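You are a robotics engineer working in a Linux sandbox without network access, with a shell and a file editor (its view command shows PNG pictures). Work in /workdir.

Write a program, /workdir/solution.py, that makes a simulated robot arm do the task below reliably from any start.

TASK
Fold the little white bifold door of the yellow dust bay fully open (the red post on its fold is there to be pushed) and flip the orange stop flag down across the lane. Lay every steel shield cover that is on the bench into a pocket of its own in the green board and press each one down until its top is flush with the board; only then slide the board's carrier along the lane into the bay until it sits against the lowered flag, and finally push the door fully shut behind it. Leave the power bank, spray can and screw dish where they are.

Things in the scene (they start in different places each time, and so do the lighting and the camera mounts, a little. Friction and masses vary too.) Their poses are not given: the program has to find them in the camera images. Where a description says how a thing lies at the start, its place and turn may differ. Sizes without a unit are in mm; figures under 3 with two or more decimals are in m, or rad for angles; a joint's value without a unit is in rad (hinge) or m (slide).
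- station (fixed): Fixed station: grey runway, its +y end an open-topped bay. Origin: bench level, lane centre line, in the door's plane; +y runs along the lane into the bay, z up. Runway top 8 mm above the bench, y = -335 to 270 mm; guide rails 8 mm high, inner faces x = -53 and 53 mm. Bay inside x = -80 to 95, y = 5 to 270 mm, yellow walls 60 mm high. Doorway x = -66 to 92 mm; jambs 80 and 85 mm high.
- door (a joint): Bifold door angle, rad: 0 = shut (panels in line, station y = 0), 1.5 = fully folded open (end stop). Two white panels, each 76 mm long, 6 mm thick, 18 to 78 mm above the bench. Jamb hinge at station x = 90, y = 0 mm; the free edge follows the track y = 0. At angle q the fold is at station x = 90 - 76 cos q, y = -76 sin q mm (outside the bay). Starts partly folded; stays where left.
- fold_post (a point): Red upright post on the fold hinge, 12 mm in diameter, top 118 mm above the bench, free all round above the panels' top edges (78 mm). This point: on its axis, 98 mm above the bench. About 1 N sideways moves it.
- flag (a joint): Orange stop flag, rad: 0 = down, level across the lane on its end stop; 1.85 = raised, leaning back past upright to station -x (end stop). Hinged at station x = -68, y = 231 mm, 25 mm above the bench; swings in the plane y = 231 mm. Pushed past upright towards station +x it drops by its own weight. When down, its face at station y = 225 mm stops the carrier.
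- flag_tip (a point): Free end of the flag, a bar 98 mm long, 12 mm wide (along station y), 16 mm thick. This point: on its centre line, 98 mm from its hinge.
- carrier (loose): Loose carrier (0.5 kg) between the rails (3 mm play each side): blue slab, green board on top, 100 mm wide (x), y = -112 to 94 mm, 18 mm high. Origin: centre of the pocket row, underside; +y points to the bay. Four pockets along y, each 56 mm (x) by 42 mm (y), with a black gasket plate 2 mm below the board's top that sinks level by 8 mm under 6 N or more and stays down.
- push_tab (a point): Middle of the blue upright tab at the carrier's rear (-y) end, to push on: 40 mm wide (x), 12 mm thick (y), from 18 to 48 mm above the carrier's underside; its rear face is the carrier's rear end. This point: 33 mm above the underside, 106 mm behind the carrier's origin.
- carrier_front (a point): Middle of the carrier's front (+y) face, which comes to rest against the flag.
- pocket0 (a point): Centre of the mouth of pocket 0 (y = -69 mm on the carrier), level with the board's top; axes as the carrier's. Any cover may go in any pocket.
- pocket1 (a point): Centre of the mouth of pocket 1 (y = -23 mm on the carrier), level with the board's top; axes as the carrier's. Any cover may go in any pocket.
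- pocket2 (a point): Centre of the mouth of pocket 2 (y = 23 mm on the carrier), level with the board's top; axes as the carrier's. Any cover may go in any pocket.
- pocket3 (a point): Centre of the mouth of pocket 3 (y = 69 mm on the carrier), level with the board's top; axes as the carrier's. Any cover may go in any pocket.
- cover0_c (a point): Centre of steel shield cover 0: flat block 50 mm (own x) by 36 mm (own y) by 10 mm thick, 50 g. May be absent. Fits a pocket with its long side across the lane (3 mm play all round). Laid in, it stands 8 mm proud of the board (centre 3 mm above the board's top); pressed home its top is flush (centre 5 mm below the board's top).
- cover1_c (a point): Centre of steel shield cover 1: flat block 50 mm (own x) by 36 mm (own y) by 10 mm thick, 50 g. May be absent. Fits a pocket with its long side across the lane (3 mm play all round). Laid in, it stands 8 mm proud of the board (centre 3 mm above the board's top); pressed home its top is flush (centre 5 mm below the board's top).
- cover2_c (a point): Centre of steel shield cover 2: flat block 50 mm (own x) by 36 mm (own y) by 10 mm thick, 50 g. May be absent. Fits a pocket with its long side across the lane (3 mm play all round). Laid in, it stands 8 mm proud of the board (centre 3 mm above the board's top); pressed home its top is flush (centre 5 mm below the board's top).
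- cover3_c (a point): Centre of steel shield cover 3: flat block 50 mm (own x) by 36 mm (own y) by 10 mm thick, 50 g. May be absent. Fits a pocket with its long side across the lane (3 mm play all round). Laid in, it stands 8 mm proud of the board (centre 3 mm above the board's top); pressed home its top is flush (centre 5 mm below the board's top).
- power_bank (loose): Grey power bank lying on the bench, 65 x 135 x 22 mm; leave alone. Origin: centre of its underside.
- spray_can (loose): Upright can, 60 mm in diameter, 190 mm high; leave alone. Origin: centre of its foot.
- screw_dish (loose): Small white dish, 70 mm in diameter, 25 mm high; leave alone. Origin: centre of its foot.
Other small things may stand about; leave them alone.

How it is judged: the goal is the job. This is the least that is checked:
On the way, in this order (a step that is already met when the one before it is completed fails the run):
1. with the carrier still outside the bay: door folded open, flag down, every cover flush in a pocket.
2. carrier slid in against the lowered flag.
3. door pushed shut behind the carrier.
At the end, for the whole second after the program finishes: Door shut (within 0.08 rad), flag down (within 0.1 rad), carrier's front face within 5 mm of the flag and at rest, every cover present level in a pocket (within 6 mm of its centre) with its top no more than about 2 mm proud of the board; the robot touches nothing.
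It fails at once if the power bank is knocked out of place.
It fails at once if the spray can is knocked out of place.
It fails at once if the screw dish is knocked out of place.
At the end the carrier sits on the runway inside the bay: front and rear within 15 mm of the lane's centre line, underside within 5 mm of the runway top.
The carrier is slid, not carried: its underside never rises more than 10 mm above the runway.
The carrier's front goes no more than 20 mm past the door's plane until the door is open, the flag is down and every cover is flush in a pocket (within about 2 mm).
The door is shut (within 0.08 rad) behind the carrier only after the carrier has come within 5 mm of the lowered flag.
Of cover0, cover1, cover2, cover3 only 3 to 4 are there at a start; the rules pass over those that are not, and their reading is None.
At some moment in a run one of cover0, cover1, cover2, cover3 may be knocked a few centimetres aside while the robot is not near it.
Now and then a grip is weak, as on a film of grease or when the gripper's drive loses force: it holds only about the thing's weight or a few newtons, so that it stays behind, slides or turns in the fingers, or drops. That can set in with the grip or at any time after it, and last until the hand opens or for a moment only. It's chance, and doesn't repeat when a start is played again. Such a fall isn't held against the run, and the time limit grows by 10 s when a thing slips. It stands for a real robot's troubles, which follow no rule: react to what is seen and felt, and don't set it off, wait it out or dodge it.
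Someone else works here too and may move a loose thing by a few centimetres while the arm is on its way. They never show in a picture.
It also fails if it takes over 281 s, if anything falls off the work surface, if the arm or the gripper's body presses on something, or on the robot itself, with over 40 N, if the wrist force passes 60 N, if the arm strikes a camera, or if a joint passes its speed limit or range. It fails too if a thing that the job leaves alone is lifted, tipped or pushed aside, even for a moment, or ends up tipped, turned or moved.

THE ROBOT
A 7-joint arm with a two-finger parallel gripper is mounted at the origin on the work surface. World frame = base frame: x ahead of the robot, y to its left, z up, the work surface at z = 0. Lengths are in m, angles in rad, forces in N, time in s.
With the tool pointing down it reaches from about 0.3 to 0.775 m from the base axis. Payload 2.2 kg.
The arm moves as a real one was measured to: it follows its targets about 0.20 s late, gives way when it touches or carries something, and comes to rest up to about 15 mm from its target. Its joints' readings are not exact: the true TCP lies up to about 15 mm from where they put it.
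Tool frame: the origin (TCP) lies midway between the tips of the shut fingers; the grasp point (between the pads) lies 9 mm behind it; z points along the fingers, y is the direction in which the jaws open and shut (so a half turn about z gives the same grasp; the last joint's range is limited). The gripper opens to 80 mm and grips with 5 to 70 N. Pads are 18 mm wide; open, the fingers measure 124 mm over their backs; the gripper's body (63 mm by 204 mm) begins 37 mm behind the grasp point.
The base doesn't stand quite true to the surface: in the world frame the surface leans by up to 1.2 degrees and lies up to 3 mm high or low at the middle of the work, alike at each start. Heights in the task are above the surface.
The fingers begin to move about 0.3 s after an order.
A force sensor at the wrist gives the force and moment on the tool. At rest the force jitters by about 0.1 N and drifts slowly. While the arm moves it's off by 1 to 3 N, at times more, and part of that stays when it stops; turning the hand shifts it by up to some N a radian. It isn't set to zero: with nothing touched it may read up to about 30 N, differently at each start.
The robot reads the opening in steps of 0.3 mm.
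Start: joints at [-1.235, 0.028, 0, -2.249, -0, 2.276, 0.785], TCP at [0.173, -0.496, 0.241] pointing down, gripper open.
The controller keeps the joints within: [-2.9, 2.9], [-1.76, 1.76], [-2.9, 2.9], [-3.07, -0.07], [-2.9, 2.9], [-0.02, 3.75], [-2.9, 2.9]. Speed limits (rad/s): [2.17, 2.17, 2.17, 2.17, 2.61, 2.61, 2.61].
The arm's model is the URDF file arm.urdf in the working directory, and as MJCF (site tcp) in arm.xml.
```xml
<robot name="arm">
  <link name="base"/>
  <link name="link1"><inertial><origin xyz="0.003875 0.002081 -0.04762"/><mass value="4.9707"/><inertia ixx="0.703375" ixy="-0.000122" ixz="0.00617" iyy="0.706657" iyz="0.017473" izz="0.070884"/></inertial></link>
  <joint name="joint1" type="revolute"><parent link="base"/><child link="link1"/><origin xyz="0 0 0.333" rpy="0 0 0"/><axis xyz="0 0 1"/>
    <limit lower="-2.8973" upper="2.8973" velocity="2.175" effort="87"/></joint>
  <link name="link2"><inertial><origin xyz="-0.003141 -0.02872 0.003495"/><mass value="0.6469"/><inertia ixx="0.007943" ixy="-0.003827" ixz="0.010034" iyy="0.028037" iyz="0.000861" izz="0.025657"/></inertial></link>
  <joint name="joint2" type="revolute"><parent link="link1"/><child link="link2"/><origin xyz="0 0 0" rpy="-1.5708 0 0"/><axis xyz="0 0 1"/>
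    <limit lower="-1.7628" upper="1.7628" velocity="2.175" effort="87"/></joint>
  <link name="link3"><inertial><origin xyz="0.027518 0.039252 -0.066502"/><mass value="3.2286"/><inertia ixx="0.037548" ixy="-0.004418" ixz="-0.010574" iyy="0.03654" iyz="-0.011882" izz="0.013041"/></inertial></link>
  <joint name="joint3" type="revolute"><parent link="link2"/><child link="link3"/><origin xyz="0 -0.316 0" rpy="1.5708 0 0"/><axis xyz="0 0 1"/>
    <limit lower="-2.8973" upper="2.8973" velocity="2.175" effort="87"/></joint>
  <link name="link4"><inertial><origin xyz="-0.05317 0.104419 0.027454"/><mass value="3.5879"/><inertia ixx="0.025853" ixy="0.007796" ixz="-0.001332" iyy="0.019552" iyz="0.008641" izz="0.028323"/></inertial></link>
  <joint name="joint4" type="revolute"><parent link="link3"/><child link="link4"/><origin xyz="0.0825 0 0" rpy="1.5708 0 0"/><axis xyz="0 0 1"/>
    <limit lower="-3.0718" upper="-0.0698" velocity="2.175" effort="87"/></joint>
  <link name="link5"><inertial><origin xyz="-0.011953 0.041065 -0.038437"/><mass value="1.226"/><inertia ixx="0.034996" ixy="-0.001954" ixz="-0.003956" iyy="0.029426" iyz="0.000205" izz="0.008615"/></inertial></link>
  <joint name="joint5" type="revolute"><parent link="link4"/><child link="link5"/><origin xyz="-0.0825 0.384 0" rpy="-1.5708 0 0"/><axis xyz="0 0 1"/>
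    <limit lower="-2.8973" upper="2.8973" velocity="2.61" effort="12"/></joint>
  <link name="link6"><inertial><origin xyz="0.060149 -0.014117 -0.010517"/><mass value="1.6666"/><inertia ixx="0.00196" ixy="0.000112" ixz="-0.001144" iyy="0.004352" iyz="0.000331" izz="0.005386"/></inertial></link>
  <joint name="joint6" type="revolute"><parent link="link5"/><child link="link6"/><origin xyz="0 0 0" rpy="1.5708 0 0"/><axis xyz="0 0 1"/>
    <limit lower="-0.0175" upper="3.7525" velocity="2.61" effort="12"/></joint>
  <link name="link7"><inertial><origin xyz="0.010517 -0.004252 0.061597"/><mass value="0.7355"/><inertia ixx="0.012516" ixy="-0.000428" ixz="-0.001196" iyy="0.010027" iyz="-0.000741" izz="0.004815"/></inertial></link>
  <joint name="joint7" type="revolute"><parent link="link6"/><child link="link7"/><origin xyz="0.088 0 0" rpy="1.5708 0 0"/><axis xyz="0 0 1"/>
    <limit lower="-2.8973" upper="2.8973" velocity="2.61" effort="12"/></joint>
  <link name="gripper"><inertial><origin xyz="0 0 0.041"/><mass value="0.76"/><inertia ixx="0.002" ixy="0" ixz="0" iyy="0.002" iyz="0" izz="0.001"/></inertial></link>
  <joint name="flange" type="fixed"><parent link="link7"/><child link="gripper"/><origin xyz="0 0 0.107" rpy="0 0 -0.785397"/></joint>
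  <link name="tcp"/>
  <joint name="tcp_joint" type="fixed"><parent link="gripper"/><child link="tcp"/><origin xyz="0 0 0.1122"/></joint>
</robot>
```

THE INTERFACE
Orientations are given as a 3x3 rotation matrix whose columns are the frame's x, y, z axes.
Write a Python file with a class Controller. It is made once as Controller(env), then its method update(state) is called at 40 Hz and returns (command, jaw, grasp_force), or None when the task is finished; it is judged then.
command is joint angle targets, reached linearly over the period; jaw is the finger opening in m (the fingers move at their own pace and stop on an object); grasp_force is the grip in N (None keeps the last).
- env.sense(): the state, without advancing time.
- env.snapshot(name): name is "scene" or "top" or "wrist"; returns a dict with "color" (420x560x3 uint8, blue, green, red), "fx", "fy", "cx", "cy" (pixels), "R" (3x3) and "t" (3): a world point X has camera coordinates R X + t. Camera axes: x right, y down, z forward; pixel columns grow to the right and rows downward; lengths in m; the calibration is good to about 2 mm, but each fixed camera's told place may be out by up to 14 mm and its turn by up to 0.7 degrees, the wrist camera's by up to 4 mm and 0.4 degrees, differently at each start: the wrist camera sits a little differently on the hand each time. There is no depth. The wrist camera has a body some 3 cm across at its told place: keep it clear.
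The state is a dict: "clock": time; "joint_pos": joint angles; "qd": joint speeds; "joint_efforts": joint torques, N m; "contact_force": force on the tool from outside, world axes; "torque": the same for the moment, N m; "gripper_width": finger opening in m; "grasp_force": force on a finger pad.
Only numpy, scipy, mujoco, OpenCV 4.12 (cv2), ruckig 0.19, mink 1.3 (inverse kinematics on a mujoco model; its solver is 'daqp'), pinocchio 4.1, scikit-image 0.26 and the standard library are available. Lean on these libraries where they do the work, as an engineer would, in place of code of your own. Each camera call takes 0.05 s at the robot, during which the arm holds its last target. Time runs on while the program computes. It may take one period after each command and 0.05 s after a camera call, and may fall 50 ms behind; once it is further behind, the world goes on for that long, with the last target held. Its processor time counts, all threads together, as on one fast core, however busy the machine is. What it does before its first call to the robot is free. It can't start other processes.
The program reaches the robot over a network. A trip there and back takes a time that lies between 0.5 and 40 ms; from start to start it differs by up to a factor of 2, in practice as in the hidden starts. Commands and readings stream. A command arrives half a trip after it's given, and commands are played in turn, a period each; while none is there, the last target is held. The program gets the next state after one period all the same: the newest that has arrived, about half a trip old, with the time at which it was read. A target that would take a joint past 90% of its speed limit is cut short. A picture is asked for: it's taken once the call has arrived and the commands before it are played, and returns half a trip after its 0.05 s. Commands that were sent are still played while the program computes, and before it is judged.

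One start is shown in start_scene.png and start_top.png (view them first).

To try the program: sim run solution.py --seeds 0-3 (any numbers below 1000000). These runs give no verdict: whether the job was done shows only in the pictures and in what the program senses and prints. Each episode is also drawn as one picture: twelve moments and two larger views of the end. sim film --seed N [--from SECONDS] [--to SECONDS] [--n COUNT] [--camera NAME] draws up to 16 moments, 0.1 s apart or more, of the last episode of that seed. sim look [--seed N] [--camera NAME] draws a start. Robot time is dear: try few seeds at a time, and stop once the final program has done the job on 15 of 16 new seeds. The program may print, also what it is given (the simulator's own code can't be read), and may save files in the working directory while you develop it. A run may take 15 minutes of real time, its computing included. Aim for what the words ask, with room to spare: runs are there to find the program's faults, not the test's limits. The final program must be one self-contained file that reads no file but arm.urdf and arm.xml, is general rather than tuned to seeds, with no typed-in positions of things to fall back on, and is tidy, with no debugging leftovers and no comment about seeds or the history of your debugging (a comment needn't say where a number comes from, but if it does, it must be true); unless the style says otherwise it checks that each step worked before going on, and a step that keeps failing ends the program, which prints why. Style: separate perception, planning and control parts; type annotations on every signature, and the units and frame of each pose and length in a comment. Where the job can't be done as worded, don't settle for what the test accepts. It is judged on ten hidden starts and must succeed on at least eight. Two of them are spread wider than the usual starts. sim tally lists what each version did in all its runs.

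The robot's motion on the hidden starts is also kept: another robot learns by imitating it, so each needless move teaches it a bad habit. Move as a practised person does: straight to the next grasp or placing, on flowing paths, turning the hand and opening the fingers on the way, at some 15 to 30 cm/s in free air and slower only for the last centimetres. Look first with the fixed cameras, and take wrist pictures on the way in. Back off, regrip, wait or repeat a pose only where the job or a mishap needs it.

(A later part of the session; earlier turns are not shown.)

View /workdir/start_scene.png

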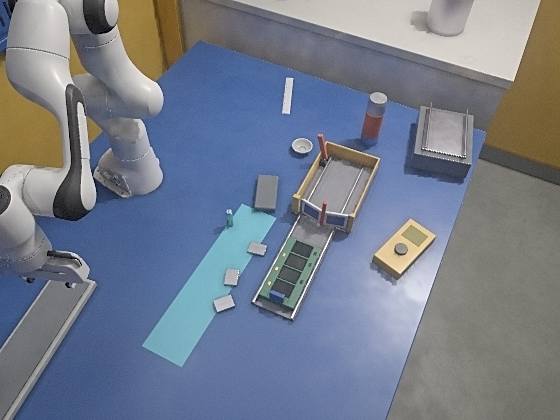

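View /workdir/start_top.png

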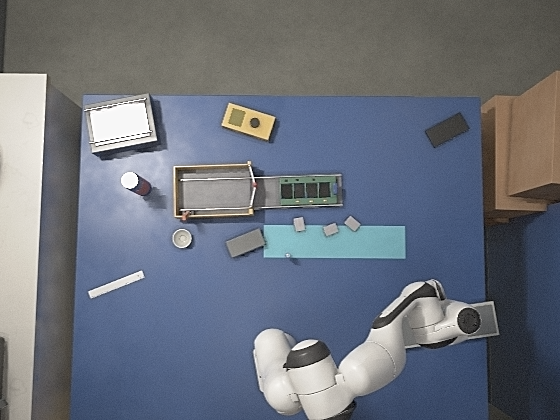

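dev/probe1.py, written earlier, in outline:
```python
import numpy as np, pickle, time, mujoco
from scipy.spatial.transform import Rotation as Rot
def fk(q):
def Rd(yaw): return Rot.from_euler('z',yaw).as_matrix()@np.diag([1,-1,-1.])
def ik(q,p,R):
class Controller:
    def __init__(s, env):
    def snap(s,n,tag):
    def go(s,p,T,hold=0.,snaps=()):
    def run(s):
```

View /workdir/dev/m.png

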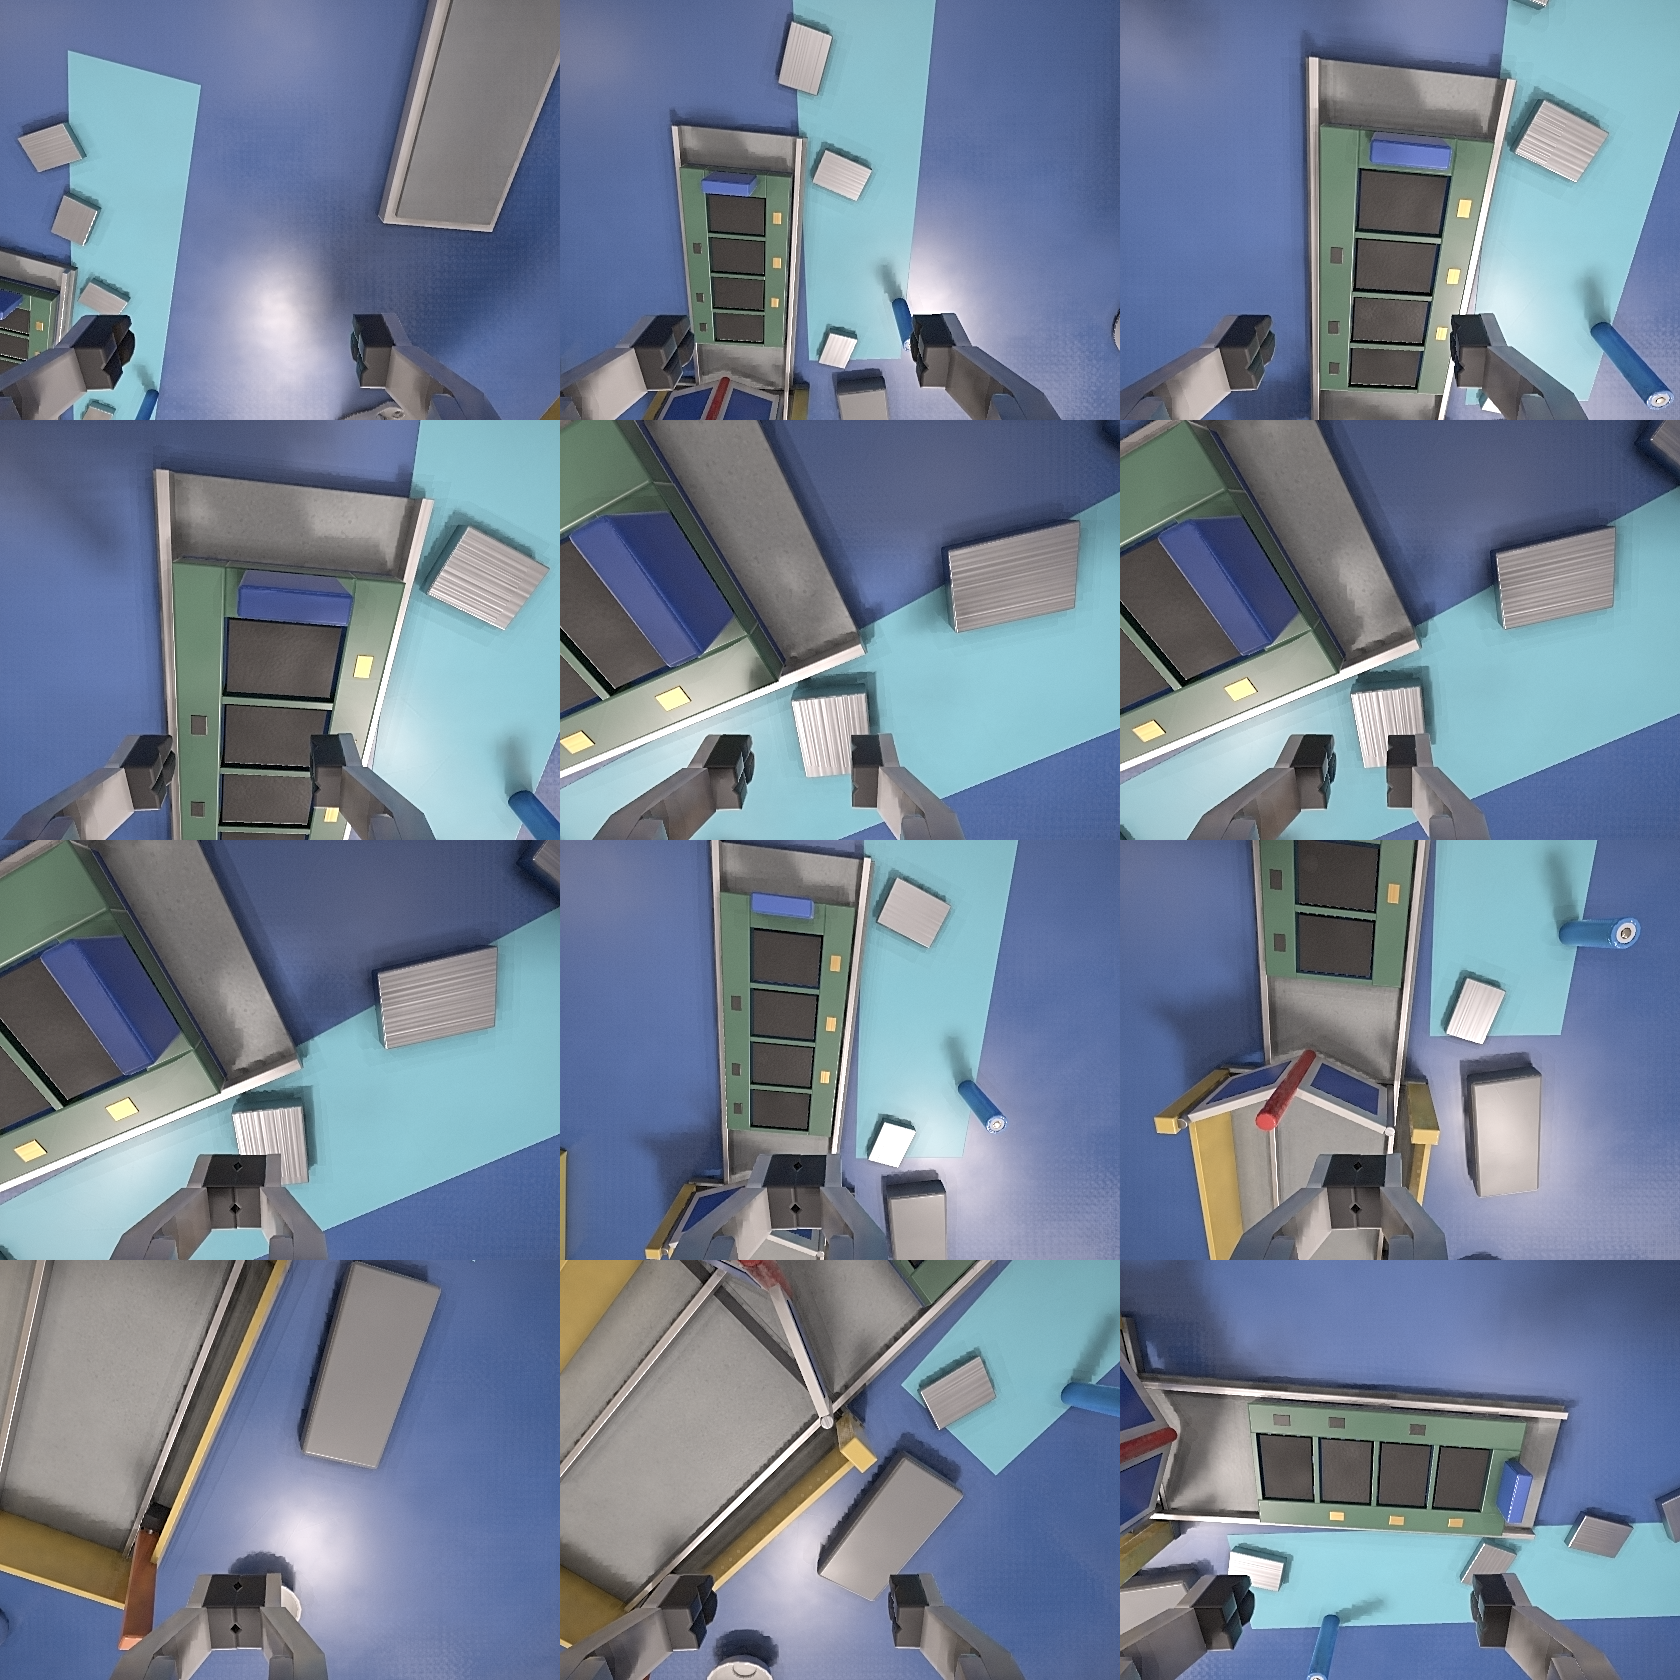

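```bash
cd /workdir; cat > dev/a2.py <<'E'
import pickle,glob,numpy as np,cv2,sys,mujoco
sys.path.insert(0,'dev')
from probe1 import fk,m,d
from scipy.optimize import least_squares
from scipy.signal import savgol_filter
np.set_printoptions(precision=3,suppress=True,linewidth=180)
log,pics=pickle.load(open(sorted(glob.glob('dev/p1_*'))[-1],'rb'))
t=np.array([l[0]['clock'] for l in log]); q=np.array([l[0]['joint_pos'] for l in log]); v=np.array([l[0]['qd'] for l in log]); tau=np.array([l[0]['joint_efforts'] for l in log]); c=np.array([l[1] for l in log])
G=[];Js=[];Ms=[]
for a,b in zip(q,v):
    d.qpos[:]=a; d.qvel[:]=b; mujoco.mj_forward(m,d); G.append(d.qfrc_bias.copy())
    J=np.zeros((6,7)); mujoco.mj_jac(m,d,J[:3],J[3:],d.body('gripper').xpos.copy(),m.body('gripper').id); Js.append(J)
    M=np.zeros((7,7)); 
    for i in range(7): mujoco.mj_mulM(m,d,M[i],np.eye(7)[i])
    Ms.append(M)
G=np.array(G);Js=np.array(Js);Ms=np.array(Ms)
acc=np.gradient(v,t,axis=0); Ma=np.einsum('nij,nj->ni',Ms,acc)
print(np.abs(np.gradient(q,t,axis=0)-v).std(0))
for i in range(100,len(t),45): print(round(t[i],2),tau[i]-G[i],v[i])
tc=np.repeat(t,2)+np.tile([0,.025-1e-6],len(t)); cc=np.empty((2*len(t),7)); cc[1::2]=c; cc[2::2]=c[:-1]; cc[0]=c[0]
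o=np.argsort(tc); tc=tc[o]; cc=cc[o]
def pred(x):
    Kq,Dq,kx,dx,dl,b=x[:7],x[7:14],x[14:16],x[16:18],x[18],x[19:26]
    e=np.stack([np.interp(t-dl,tc,cc[:,j]) for j in range(7)],1)-q
    K=np.einsum('nki,k,nkj->nij',Js,np.repeat(kx,3),Js)+np.diag(Kq); D=np.einsum('nki,k,nkj->nij',Js,np.repeat(dx,3),Js)+np.diag(Dq)
    return np.einsum('nij,nj->ni',K,e)-np.einsum('nij,nj->ni',D,v)+b
x0=np.r_[40,30,50,25,35,25,10,4,6,5,5,3,2,1,400,15,37,2,0.02,np.zeros(7)]
r=least_squares(lambda x:(pred(x)-(tau-G)).ravel(),x0,x_scale='jac',loss='soft_l1',f_scale=.2); print(r.x, r.fun.reshape(-1,7).std(0),(tau-G).std(0))
F=tau-G-Ma
for j in range(7):
    k=abs(v[:,j])>.02; A=np.c_[np.sign(v[k,j]),v[k,j],np.ones(k.sum())]; s=np.linalg.lstsq(A,F[k,j],rcond=None)[0]; print(j,s,(A@s-F[k,j]).std())
E
python dev/a2.py
```

```text
[0.001 0.    0.001 0.    0.    0.    0.003]
2.71 [ 0.458  0.06  -1.023  1.416  0.136  0.721  0.409] [ 0.002  0.     0.     0.     0.001  0.    -0.   ]
3.88 [ 0.901  1.848  0.049  1.38  -0.021  0.792  0.387] [ 0.215  0.435  0.001  0.193 -0.001  0.256  0.216]
5.01 [ 0.157 -0.175 -0.924  1.304 -0.126  0.586  0.306] [ 0.    -0.001 -0.    -0.001 -0.    -0.     0.001]
6.18 [ 0.215  0.727 -0.993  0.654  0.014  0.808  0.355] [ 0.006  0.198 -0.006 -0.    -0.     0.19  -0.   ]
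7.31 [ 0.227 -0.002 -0.917  1.26   0.147  0.768  0.348] [ 0.    -0.     0.    -0.     0.001 -0.001 -0.001]
8.48 [-1.239 -2.287  0.279 -0.424 -0.777  0.847 -0.501] [-0.31  -0.081  0.088 -0.302 -0.092  0.209 -1.413]
9.61 [-0.209 -1.569 -0.92  -0.542  0.155  0.764 -0.403] [-0.    -0.     0.    -0.001 -0.     0.001 -0.003]
10.78 [ 0.106 -1.213 -1.072 -0.647  0.935 -0.021 -0.386] [ 0.029 -0.037 -0.02  -0.022  0.016 -0.001 -0.01 ]
11.97 [ 0.338 -1.545 -0.896 -0.302  0.922  0.001 -0.39 ] [ 0.026  0.    -0.021 -0.002  0.019  0.001 -0.011]
13.09 [ 0.257 -1.604 -0.934 -0.018  0.945  0.024 -0.434] [ 0.001  0.001 -0.001 -0.    -0.     0.001  0.   ]
14.27 [-0.232 -1.24  -0.227  1.226  0.641 -0.377  0.504] [ 0.251 -0.369  0.     0.091 -0.001 -0.444  1.49 ]
15.39 [-0.096 -1.287 -0.239  1.201  0.474 -0.421  0.341] [-0.001  0.001 -0.     0.001 -0.     0.     0.001]
16.57 [0.351 0.355 0.245 1.053 0.315 0.644 0.415] [ 0.415  0.06   0.071  0.001  0.    -0.002  0.473]
17.69 [ 0.335 -0.042 -0.856  1.405  0.311  0.936  0.292] [-0.001 -0.    -0.    -0.001 -0.001  0.001  0.   ]
18.87 [ 1.293 -0.966  1.009 -0.157  0.144  0.866  0.317] [ 0.441  0.     0.087 -0.06   0.001  0.052  0.082]
19.99 [ 0.551 -0.082 -0.718  0.689  0.234  0.876  0.134] [ 0.    -0.001 -0.     0.     0.    -0.     0.001]
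21.17 [-3.122 -0.833 -2.562 -0.626  0.26   0.802 -0.49 ] [-0.154  0.001 -0.106 -0.023  0.     0.005 -0.734]
22.34 [ 0.677  0.004  1.696  1.153  0.503 -0.466 -0.332] [-0.346  0.192  0.059  0.24   0.001 -0.042 -0.862]
23.47 [-1.141  0.09   0.152  1.259  0.269 -0.462 -0.404] [-0.001  0.001 -0.001 -0.001 -0.    -0.     0.   ]
[ 38.853  25.27   48.974  25.586  34.398  25.187   9.311   5.545   6.731   6.009   5.989   4.036   2.799   1.273 392.406  15.462  37.48    2.133   0.058  -0.485   0.114  -0.376
  -0.14    0.026  -0.063   0.053] [0.137 0.111 0.102 0.101 0.042 0.043 0.05 ] [0.965 0.964 0.967 0.79  0.406 0.498 0.373]
0 [ 0.693  0.458 -0.356] 0.11278563681980756
1 [ 0.881  0.423 -0.769] 0.11684575490363168
2 [ 0.612  1.259 -0.297] 0.10518946490780966
3 [0.864 0.011 0.509] 0.12200410883125666
4 [0.866 0.492 0.062] 0.03888184205130957
5 [ 0.625 -0.105  0.199] 0.05347536907440126
6 [ 0.39   0.04  -0.006] 0.038126355057567354
```

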